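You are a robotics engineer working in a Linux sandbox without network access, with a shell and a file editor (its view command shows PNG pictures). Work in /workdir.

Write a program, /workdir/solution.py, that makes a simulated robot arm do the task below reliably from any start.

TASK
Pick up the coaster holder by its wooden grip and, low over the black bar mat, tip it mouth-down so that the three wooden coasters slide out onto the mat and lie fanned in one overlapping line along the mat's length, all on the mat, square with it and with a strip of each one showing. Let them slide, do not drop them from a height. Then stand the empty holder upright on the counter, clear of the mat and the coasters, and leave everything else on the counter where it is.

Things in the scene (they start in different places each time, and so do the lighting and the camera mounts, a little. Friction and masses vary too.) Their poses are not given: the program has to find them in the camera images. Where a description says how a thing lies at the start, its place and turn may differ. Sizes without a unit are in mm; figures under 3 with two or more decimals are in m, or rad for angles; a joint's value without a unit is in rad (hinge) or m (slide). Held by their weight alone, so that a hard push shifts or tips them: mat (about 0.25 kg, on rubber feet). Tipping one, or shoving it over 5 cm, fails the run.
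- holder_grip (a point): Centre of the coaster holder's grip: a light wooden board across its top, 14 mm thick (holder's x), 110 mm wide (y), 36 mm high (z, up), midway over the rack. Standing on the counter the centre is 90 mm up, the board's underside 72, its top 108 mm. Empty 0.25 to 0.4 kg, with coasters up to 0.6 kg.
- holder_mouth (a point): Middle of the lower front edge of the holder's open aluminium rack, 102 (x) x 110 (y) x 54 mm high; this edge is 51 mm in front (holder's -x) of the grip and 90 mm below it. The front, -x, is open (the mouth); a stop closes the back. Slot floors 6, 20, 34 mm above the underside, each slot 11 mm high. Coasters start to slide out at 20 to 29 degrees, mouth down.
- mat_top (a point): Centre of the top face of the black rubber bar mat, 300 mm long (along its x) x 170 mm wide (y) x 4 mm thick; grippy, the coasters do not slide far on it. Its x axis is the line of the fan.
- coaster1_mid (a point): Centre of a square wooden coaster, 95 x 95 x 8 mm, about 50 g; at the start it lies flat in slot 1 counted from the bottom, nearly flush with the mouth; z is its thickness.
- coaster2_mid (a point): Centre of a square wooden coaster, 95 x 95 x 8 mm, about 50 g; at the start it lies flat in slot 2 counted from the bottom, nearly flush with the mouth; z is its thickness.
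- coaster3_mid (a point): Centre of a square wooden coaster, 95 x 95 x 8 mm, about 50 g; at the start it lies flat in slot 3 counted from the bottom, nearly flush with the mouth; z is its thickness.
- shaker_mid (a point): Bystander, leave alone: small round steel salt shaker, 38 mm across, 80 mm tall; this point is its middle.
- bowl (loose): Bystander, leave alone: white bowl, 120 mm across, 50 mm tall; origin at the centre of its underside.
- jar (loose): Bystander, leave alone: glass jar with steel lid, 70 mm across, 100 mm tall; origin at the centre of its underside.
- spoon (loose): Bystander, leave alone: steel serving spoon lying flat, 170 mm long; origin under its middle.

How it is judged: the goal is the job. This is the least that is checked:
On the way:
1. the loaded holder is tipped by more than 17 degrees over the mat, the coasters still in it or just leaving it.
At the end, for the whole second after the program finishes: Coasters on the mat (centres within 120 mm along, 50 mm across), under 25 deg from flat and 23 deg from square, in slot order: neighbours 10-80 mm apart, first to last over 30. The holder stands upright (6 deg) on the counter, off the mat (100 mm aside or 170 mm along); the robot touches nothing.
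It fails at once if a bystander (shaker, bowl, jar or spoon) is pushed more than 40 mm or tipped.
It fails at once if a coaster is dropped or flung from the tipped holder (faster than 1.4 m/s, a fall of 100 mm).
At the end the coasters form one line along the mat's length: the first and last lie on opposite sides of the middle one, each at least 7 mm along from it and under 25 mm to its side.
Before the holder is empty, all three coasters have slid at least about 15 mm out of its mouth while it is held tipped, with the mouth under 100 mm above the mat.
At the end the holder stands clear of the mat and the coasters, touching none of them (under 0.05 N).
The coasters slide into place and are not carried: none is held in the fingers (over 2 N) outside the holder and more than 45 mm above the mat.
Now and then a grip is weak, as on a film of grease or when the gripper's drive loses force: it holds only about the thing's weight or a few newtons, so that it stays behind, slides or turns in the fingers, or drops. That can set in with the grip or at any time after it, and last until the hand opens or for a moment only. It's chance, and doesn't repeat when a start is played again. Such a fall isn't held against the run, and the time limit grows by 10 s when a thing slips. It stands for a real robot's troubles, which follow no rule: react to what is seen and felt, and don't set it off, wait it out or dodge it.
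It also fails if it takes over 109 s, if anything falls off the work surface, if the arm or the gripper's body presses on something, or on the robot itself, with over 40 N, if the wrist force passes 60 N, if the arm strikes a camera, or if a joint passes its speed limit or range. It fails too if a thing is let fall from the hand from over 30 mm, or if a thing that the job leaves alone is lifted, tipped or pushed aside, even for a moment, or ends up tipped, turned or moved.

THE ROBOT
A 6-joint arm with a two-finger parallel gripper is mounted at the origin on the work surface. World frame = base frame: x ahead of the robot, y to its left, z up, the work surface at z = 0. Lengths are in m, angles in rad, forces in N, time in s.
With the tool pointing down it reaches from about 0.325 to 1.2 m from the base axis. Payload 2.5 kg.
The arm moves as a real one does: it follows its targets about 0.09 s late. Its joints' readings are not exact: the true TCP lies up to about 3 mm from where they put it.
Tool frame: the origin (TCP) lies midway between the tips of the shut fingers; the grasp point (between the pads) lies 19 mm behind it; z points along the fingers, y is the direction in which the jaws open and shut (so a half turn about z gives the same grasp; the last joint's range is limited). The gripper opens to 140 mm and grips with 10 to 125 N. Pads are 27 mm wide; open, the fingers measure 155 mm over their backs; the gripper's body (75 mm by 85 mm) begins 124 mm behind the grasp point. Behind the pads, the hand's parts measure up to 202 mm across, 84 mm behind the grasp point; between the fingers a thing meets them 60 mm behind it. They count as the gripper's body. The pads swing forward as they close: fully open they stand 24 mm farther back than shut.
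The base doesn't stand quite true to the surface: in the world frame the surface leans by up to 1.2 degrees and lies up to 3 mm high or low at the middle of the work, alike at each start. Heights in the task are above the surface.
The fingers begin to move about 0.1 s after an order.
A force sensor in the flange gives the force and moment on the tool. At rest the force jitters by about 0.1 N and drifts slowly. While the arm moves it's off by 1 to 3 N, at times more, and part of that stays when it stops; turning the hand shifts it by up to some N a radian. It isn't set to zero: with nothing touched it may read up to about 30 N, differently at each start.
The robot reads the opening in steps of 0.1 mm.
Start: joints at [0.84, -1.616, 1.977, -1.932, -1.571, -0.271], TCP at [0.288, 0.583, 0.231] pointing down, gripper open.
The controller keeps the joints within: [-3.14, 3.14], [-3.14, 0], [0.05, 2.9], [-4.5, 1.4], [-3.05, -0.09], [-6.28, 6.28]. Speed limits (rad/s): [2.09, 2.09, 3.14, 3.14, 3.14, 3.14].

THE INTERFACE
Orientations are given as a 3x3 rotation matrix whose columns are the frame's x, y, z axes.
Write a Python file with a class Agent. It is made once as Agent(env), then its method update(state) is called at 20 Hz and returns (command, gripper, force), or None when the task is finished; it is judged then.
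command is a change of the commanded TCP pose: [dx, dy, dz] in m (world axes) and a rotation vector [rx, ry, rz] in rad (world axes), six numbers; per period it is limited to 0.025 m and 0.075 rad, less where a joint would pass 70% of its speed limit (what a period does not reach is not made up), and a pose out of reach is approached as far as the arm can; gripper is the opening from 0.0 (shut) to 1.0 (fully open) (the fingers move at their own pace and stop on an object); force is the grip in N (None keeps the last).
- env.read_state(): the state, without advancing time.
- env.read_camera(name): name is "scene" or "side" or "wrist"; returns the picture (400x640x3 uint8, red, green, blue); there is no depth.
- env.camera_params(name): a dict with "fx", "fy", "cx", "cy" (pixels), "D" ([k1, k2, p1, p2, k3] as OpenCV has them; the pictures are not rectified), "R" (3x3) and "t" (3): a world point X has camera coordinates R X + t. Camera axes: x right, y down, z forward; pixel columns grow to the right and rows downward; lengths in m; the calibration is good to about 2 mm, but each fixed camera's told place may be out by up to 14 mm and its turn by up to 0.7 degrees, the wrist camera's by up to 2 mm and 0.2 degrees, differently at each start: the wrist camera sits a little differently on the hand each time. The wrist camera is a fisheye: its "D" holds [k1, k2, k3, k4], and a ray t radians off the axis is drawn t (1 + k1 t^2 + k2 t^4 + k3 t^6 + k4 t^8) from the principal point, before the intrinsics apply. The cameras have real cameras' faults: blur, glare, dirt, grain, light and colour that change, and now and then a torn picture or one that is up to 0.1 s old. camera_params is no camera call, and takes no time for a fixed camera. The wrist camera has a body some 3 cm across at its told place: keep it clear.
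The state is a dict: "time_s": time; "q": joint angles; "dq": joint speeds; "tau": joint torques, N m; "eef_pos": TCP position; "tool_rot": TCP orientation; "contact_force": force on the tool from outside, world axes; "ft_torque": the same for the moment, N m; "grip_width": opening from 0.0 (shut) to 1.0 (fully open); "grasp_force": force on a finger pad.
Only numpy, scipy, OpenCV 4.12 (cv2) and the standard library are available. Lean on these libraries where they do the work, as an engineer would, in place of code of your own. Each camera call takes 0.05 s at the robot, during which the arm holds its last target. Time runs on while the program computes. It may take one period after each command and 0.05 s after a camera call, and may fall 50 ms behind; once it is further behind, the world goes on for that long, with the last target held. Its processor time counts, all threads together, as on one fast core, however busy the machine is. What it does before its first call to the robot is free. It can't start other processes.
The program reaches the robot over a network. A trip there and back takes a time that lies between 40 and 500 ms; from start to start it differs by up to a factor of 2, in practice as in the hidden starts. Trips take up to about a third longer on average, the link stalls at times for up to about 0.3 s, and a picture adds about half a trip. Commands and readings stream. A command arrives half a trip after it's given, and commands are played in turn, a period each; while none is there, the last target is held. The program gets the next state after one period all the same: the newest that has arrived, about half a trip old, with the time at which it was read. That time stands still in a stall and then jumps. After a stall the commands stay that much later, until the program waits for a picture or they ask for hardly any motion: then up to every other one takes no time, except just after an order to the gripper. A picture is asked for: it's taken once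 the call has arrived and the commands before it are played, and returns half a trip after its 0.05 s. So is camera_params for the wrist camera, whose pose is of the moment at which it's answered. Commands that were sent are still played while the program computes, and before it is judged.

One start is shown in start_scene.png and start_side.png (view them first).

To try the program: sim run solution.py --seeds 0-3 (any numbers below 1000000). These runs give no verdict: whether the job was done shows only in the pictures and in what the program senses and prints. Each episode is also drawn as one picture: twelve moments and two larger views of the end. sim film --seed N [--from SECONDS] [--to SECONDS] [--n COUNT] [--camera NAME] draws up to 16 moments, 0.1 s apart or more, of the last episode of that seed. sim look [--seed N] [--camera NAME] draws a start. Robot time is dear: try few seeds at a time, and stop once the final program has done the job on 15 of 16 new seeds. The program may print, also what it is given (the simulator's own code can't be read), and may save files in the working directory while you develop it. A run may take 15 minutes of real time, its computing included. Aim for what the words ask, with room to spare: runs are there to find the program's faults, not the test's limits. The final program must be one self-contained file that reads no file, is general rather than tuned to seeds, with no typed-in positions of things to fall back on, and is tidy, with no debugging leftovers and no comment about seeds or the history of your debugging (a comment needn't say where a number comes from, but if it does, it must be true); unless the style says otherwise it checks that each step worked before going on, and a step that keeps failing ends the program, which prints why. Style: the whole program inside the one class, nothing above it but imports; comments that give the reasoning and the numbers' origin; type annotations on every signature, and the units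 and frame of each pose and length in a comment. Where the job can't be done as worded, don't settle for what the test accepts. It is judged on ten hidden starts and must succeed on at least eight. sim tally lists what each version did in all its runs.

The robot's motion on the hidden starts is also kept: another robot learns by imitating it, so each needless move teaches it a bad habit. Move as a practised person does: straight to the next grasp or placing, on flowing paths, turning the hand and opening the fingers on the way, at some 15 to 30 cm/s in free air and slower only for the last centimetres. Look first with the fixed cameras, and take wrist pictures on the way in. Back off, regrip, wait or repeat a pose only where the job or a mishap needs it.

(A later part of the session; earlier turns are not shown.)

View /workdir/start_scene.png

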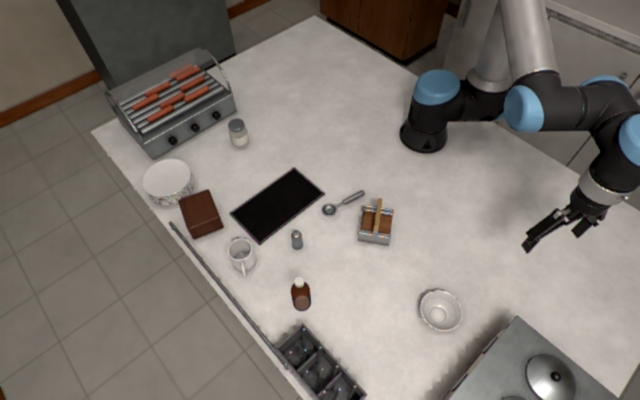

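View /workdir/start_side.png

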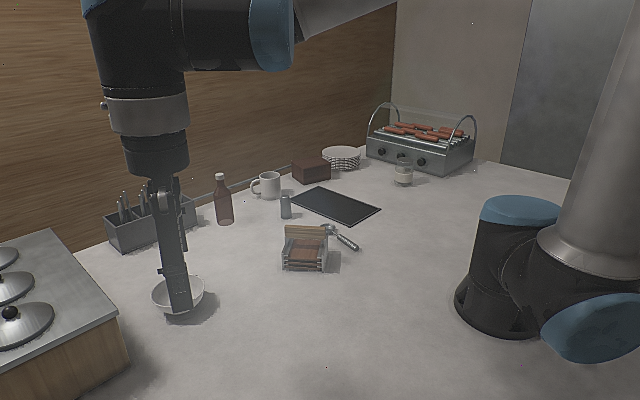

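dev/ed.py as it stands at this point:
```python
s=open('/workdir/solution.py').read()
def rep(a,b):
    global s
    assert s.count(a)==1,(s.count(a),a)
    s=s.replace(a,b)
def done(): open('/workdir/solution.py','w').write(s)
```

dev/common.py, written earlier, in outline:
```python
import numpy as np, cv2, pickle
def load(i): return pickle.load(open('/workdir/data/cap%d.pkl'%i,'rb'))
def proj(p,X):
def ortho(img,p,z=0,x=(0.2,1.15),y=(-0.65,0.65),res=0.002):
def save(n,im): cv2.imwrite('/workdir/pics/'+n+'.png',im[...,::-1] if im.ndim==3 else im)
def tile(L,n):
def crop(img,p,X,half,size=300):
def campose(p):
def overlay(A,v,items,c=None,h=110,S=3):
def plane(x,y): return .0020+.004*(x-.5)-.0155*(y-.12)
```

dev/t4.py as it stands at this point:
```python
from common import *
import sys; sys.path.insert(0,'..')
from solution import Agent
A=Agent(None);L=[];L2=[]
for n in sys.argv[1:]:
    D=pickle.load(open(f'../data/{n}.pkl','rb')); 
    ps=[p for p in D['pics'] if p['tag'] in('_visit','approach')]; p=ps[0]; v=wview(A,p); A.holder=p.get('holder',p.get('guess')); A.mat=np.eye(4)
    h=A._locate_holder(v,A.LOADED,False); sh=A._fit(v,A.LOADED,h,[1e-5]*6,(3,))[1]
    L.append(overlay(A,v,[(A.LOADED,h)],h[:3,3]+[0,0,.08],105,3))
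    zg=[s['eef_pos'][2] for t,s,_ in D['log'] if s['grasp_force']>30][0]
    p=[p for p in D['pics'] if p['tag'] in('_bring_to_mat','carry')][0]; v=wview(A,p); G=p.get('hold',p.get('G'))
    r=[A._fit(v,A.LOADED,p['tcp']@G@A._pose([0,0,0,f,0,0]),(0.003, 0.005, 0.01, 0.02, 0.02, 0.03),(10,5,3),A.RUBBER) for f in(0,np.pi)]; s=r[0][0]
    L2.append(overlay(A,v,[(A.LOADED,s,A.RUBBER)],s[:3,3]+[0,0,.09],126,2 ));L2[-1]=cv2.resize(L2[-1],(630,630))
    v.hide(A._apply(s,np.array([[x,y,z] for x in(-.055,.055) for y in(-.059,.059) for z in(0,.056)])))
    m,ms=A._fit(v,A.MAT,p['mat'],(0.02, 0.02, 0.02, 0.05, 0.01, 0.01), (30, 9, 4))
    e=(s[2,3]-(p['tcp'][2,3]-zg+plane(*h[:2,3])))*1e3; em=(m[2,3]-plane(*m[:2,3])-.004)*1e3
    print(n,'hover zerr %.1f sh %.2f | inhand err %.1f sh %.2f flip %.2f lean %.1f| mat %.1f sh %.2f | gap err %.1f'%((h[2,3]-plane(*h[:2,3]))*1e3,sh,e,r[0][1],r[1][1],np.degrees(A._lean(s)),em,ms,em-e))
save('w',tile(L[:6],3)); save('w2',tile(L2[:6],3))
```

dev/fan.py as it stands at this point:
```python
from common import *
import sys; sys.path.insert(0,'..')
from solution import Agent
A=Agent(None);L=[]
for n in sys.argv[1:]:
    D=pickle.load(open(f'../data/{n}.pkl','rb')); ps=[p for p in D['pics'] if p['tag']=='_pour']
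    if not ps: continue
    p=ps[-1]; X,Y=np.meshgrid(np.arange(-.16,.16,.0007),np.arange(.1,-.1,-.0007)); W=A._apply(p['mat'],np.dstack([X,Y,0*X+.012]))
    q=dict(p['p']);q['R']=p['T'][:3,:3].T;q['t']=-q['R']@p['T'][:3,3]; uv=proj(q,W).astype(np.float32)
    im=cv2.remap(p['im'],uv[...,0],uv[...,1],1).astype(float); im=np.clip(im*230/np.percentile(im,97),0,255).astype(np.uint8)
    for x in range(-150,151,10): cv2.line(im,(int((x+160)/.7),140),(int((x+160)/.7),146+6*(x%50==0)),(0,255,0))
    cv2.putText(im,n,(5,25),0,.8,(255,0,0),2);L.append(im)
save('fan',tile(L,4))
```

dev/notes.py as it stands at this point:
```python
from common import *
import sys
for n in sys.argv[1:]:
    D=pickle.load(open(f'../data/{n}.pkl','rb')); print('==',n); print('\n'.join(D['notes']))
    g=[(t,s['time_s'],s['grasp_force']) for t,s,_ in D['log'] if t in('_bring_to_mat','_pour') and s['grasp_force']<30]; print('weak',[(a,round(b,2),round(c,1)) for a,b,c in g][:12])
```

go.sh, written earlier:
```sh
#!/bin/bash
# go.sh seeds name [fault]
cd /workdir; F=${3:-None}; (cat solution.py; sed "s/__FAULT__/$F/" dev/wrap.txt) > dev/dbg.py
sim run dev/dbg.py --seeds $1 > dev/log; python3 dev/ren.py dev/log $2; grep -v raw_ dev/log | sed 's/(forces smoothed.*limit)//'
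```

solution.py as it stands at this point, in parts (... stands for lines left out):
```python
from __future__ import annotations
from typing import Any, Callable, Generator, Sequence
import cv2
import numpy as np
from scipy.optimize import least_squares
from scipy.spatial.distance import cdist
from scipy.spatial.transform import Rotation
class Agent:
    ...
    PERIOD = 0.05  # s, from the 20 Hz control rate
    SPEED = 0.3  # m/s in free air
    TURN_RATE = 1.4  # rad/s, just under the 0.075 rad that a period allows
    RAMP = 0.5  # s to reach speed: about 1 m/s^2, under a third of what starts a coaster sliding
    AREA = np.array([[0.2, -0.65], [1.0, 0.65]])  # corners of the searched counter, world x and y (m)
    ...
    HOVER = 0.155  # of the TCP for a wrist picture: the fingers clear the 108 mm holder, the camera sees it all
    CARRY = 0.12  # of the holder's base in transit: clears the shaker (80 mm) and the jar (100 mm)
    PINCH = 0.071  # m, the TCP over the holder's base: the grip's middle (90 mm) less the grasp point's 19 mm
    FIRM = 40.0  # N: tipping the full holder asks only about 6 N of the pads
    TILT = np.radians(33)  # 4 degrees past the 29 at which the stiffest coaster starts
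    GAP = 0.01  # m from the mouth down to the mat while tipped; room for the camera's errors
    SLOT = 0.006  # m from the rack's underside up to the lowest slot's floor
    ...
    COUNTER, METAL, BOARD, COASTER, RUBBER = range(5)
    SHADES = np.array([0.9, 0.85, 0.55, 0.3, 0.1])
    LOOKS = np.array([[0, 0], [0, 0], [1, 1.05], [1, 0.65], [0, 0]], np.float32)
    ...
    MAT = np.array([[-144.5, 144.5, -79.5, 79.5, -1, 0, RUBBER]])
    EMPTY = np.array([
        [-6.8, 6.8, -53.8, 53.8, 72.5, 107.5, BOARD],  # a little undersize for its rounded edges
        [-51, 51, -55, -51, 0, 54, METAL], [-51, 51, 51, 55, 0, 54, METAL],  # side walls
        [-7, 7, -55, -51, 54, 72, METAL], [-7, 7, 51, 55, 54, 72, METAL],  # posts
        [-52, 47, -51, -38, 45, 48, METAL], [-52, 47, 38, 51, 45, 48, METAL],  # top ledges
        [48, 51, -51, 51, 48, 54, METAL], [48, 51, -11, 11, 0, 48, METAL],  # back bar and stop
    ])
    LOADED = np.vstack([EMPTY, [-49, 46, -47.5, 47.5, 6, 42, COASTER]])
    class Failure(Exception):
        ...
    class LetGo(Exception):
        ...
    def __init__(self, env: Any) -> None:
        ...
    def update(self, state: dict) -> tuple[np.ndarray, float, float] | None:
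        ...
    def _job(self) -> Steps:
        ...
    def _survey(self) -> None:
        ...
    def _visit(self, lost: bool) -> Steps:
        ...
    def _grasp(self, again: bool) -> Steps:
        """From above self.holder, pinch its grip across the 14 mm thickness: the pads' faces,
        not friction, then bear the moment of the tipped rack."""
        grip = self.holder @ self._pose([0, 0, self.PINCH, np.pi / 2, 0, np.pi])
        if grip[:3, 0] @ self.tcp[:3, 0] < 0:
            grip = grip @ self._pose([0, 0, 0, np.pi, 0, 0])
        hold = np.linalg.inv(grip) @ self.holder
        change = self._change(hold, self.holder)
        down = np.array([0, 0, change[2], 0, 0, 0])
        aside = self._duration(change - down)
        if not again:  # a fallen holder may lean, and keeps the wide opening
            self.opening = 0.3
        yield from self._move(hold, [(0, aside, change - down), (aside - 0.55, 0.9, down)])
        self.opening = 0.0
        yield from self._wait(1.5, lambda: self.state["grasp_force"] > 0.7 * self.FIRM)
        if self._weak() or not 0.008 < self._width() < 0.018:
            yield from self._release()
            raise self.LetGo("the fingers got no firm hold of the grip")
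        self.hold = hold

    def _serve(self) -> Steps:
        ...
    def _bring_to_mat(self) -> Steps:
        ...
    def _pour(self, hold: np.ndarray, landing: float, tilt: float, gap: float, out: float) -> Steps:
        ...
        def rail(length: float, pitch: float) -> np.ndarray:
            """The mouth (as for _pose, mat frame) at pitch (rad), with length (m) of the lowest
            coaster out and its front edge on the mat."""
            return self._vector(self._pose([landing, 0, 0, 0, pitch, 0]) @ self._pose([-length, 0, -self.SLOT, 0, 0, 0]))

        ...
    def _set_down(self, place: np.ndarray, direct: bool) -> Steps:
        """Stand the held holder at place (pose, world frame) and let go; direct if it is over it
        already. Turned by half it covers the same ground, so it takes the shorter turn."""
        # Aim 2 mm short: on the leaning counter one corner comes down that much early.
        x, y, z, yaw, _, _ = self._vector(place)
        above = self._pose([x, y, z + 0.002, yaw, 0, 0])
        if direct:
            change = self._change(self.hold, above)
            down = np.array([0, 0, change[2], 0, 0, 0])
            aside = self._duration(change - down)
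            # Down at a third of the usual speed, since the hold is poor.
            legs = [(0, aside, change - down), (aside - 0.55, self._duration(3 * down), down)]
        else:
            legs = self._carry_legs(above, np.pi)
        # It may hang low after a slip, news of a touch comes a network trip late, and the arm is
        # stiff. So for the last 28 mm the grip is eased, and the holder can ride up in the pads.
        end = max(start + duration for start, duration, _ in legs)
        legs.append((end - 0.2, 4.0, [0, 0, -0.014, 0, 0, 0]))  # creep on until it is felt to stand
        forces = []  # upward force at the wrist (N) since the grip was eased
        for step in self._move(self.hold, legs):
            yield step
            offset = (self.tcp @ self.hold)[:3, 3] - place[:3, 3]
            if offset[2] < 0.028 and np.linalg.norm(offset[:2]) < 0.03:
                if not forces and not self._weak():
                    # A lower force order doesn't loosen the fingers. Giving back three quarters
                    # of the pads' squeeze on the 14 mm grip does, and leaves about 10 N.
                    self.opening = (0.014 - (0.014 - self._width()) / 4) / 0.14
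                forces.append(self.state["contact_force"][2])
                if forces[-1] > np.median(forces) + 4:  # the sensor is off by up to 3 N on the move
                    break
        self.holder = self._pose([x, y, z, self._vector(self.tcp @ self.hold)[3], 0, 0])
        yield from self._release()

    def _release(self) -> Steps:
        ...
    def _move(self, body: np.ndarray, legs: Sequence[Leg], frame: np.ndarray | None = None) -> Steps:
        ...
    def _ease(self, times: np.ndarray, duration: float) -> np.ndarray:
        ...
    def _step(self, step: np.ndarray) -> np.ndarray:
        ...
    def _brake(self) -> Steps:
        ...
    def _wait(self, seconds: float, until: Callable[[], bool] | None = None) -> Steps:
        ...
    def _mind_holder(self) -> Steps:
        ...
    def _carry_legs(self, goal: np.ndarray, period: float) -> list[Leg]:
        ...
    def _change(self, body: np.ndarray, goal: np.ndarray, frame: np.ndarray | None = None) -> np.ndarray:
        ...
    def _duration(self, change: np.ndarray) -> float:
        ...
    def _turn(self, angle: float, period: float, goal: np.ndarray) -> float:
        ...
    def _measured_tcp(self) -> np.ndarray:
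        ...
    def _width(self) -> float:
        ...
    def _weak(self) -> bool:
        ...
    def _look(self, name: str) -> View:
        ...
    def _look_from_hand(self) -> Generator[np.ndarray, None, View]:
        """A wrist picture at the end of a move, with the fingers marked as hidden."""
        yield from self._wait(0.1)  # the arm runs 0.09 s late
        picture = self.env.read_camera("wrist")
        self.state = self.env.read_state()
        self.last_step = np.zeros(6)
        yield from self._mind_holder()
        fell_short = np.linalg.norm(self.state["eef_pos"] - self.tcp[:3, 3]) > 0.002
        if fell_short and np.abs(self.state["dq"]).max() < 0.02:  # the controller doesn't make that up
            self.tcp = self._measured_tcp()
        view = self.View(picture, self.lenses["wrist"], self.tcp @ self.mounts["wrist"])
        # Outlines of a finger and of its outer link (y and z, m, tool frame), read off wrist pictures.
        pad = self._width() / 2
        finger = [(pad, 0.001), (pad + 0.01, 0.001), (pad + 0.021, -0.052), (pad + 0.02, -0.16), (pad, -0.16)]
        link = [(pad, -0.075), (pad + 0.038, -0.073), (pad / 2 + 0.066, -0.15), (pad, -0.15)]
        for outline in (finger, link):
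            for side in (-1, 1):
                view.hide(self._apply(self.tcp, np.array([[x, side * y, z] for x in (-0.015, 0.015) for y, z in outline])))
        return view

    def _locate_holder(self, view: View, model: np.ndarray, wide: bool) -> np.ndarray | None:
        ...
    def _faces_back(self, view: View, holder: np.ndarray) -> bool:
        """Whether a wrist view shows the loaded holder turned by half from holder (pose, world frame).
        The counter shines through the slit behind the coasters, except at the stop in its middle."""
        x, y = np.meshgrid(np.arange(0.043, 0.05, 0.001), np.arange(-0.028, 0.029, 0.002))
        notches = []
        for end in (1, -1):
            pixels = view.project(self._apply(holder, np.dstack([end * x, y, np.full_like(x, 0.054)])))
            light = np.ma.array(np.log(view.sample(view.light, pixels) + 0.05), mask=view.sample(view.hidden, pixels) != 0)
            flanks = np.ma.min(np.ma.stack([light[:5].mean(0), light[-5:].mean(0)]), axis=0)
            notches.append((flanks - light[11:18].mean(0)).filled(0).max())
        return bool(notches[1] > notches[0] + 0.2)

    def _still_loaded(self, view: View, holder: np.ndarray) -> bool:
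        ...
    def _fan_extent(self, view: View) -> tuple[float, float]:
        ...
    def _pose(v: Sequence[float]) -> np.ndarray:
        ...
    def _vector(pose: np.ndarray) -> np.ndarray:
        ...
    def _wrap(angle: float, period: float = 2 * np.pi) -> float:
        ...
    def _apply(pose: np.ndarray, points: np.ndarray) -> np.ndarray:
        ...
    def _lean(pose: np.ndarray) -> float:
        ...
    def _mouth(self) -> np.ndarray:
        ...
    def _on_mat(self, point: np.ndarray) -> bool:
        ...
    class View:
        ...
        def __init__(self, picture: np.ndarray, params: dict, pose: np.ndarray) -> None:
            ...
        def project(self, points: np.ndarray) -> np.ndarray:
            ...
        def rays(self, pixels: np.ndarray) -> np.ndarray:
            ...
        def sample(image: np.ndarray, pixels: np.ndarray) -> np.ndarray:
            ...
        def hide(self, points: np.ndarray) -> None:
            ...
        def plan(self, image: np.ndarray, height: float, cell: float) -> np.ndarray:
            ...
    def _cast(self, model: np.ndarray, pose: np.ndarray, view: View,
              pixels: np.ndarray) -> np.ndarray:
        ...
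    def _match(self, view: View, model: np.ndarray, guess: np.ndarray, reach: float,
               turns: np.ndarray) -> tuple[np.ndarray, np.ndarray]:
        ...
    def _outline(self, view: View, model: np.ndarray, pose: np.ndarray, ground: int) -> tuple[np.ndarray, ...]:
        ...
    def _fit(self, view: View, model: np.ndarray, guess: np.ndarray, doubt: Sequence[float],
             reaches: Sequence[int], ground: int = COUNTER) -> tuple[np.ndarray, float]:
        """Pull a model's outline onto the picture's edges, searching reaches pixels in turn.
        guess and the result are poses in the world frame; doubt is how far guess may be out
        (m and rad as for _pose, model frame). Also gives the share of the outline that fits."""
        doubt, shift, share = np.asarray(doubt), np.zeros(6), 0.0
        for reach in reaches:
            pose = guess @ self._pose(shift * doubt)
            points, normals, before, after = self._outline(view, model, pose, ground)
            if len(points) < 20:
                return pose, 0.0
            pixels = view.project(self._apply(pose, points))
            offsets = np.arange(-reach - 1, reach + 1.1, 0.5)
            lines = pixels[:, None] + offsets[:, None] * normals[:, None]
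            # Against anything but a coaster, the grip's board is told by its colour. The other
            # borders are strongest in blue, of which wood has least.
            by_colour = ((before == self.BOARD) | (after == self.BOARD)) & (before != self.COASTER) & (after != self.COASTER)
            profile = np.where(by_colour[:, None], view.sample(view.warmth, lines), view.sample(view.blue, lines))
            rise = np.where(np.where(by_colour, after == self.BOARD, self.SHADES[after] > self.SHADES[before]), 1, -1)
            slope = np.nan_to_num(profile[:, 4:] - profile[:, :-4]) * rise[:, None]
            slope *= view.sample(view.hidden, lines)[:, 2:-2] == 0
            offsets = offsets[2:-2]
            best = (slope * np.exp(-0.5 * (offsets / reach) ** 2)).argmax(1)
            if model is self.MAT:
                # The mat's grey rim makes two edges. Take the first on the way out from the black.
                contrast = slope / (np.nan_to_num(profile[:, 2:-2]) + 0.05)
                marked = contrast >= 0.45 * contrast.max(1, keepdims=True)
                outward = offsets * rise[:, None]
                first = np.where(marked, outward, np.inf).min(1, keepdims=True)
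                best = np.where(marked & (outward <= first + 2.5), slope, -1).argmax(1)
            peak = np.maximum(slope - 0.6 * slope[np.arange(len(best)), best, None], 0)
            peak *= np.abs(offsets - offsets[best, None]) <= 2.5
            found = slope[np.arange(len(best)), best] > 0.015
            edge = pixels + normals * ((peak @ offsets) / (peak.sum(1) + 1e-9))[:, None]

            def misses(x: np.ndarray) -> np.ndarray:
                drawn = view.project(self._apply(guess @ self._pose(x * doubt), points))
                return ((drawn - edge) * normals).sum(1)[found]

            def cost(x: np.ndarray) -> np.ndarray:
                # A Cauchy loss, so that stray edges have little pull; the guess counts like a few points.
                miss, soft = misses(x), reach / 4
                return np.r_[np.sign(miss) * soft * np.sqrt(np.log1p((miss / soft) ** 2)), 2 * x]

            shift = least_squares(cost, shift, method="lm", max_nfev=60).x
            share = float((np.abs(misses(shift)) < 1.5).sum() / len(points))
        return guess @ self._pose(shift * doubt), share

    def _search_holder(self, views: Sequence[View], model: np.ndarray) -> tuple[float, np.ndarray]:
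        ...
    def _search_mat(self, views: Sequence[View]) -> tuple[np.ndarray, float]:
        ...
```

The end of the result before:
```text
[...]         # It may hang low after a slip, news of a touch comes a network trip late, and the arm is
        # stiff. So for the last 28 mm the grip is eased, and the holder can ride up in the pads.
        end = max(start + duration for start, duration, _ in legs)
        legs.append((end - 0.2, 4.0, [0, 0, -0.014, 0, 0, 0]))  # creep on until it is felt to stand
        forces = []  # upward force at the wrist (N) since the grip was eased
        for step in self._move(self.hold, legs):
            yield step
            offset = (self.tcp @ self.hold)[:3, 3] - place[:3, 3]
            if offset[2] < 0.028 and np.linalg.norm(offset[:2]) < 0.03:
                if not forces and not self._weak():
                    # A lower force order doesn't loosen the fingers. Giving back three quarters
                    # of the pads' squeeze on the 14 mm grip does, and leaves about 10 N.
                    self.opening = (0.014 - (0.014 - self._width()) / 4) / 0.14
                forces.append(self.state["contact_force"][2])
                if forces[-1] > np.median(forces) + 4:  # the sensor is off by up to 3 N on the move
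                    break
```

```bash
cd /workdir/dev; python3 - <<'E'
from ed import *
rep('''            return self._vector(self._pose([landing, 0, 0, 0, pitch, 0]) @ self._pose([-length, 0, -self.SLOT, 0, 0, 0]))''','''            front_edge = self._pose([landing, 0, 0, 0, pitch, 0])
            return self._vector(front_edge @ self._pose([-length, 0, -self.SLOT, 0, 0, 0]))''')
rep('''                view.hide(self._apply(self.tcp, np.array([[x, side * y, z] for x in (-0.015, 0.015) for y, z in outline])))''','''                corners = np.array([[x, side * y, z] for x in (-0.015, 0.015) for y, z in outline])
                view.hide(self._apply(self.tcp, corners))''')
rep('''            light = np.ma.array(np.log(view.sample(view.light, pixels) + 0.05), mask=view.sample(view.hidden, pixels) != 0)''','''            light = np.ma.array(np.log(view.sample(view.light, pixels) + 0.05),
                                mask=view.sample(view.hidden, pixels) != 0)''')
rep('''            by_colour = ((before == self.BOARD) | (after == self.BOARD)) & (before != self.COASTER) & (after != self.COASTER)''','''            sides = np.array([before, after])
            by_colour = (sides == self.BOARD).any(0) & (sides != self.COASTER).all(0)''')
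rep("if forces[-1] > np.median(forces) + 4:","if min(forces[-2:]) > np.median(forces) + 4:")
rep('''        yield from self._wait(1.5, lambda: self.state["grasp_force"] > 0.7 * self.FIRM)''','''        yield from self._wait(2.0, lambda: self._width() < 0.018)
        if self._weak():
            yield from self._wait(0.3, lambda: not self._weak())  # the force builds up after the pads arrive''')
done()
E
python3 - <<'E'
from common import *
import sys; sys.path.insert(0,'..')
from solution import Agent
class Env:
    def __init__(s,d): s.d=d
    def read_camera(s,c): return s.d[c][0]
    def camera_params(s,c): return s.d[c+'_p'] if c!='wrist' else s.d['side_p']
for i in range(20):
    d=load(i);A=Agent(Env(d));A.state=d['st'];A._survey(); A.tcp=A.holder@A._pose([0,0,.071,np.pi/2,0,np.pi]);A.hold=np.linalg.inv(A.tcp)@A.holder
    l=A._carry_legs(A.mat@A._pose([-.045,0,.06,np.pi,0,0]),2*np.pi); print(i,len(A.clutter),l[-2][2][0],end=' | ')
E
./go.sh 20-29 c | grep -v drawn; python3 t4.py c2{0..9}; python3 fan.py c2{0..9}; python3 notes.py c2{0..9} | grep -E '^weak|==' | cut -c1-200
```

View /workdir/pics/fan.png

```text
0 307 -0.0 | 1 315 -0.0 | 2 622 -0.0 | 3 531 -0.0 | 4 407 -0.0 | 5 483 -0.0 | 6 334 -0.0 | 7 491 -0.0 | 8 596 -0.0 | 9 523 -0.0 | 10 409 -0.0 | 11 488 -0.0 | 12 12 -0.0 | 13 461 -0.0 | 14 472 -0.0 | 15 362 -0.0 | 16 1 -0.0 | 17 476 -0.06 | 18 476 -0.0 | 19 97 -0.0 | seed 20: ran (22.82 s, 0.46 s of it while the program computed)
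  peaks : {'wrist_N': 19.04, 'joint_speed': 0.46}
  printed:
    The coasters are seen from -84 to 70 mm along the mat.
    Done: the holder is empty and stands where it stood.
seed 21: ran (22.44 s, 0.47 s of it while the program computed)
  peaks : {'wrist_N': 15.28, 'joint_speed': 0.35}
  printed:
    The coasters are seen from -82 to 68 mm along the mat.
    Done: the holder is empty and stands where it stood.
seed 22: ran (21.66 s, 0.46 s of it while the program computed)
  peaks : {'wrist_N': 11.74, 'joint_speed': 0.5}
  printed:
    The coasters are seen from -84 to 64 mm along the mat.
    Done: the holder is empty and stands where it stood.
seed 23: ran (24.16 s, 0.59 s of it while the program computed)
  peaks : {'wrist_N': 8.52, 'joint_speed': 0.6}
  printed:
    The coasters are seen from -82 to 78 mm along the mat.
    Done: the holder is empty and stands where it stood.
seed 24: ran (20.71 s, 0.48 s of it while the program computed)
  peaks : {'wrist_N': 6.87, 'joint_speed': 0.58}
  printed:
    The coasters are seen from -76 to 88 mm along the mat.
    Done: the holder is empty and stands where it stood.
seed 25: ran (22.36 s, 0.46 s of it while the program computed)
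  peaks : {'wrist_N': 16.71, 'joint_speed': 0.42}
  printed:
    The coasters are seen from -86 to 78 mm along the mat.
    Done: the holder is empty and stands where it stood.
seed 26: ran (23.07 s, 0.45 s of it while the program computed)
  peaks : {'wrist_N': 19.05, 'joint_speed': 0.29}
  printed:
    The coasters are seen from -86 to 68 mm along the mat.
    Done: the holder is empty and stands where it stood.
seed 27: ran (21.51 s, 0.45 s of it while the program computed)
  peaks : {'wrist_N': 19.39, 'joint_speed': 0.26}
  printed:
    The coasters are seen from -80 to 82 mm along the mat.
    Done: the holder is empty and stands where it stood.
seed 28: ran (21.58 s, 0.53 s of it while the program computed)
  peaks : {'wrist_N': 18.79, 'joint_speed': 0.31}
  printed:
    The coasters are seen from -84 to 58 mm along the mat.
    Done: the holder is empty and stands where it stood.
seed 29: ran (23.19 s, 0.48 s of it while the program computed)
  peaks : {'wrist_N': 16.85, 'joint_speed': 0.36}
  printed:
    The coasters are seen from -80 to 88 mm along the mat.
    Done: the holder is empty and stands where it stood.
10 run
c20 hover zerr 0.0 sh 0.98 | inhand err 0.7 sh 0.87 flip 0.75 lean 1.3| mat -0.7 sh 1.00 | gap err -1.4
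c21 hover zerr -1.6 sh 1.00 | inhand err 0.6 sh 0.98 flip 0.86 lean 1.2| mat 0.3 sh 1.00 | gap err -0.4
c22 hover zerr -1.3 sh 0.88 | inhand err -0.0 sh 0.92 flip 0.73 lean 1.8| mat -0.9 sh 1.00 | gap err -0.8
c23 hover zerr -2.5 sh 0.89 | inhand err 1.5 sh 0.76 flip 0.68 lean 2.4| mat 1.4 sh 1.00 | gap err -0.1
c24 hover zerr -3.1 sh 0.81 | inhand err -3.4 sh 0.75 flip 0.64 lean 2.9| mat -1.7 sh 1.00 | gap err 1.7
c25 hover zerr -6.3 sh 0.91 | inhand err 0.5 sh 0.93 flip 0.80 lean 2.1| mat -0.5 sh 1.00 | gap err -1.0
c26 hover zerr -1.7 sh 0.84 | inhand err 1.7 sh 0.90 flip 0.67 lean 2.5| mat -0.0 sh 1.00 | gap err -1.7
c27 hover zerr -1.4 sh 0.99 | inhand err -0.5 sh 0.98 flip 0.83 lean 1.7| mat -1.0 sh 1.00 | gap err -0.4
c28 hover zerr -3.1 sh 0.91 | inhand err -0.1 sh 0.95 flip 0.70 lean 0.5| mat -0.5 sh 1.00 | gap err -0.4
c29 hover zerr -3.2 sh 0.84 | inhand err 0.2 sh 0.98 flip 0.68 lean 3.6| mat -0.1 sh 1.00 | gap err -0.3
== c20
weak []
== c21
weak []
== c22
weak []
== c23
weak []
== c24
weak []
== c25
weak []
== c26
weak []
== c27
weak []
== c28
weak []
== c29
weak []
```

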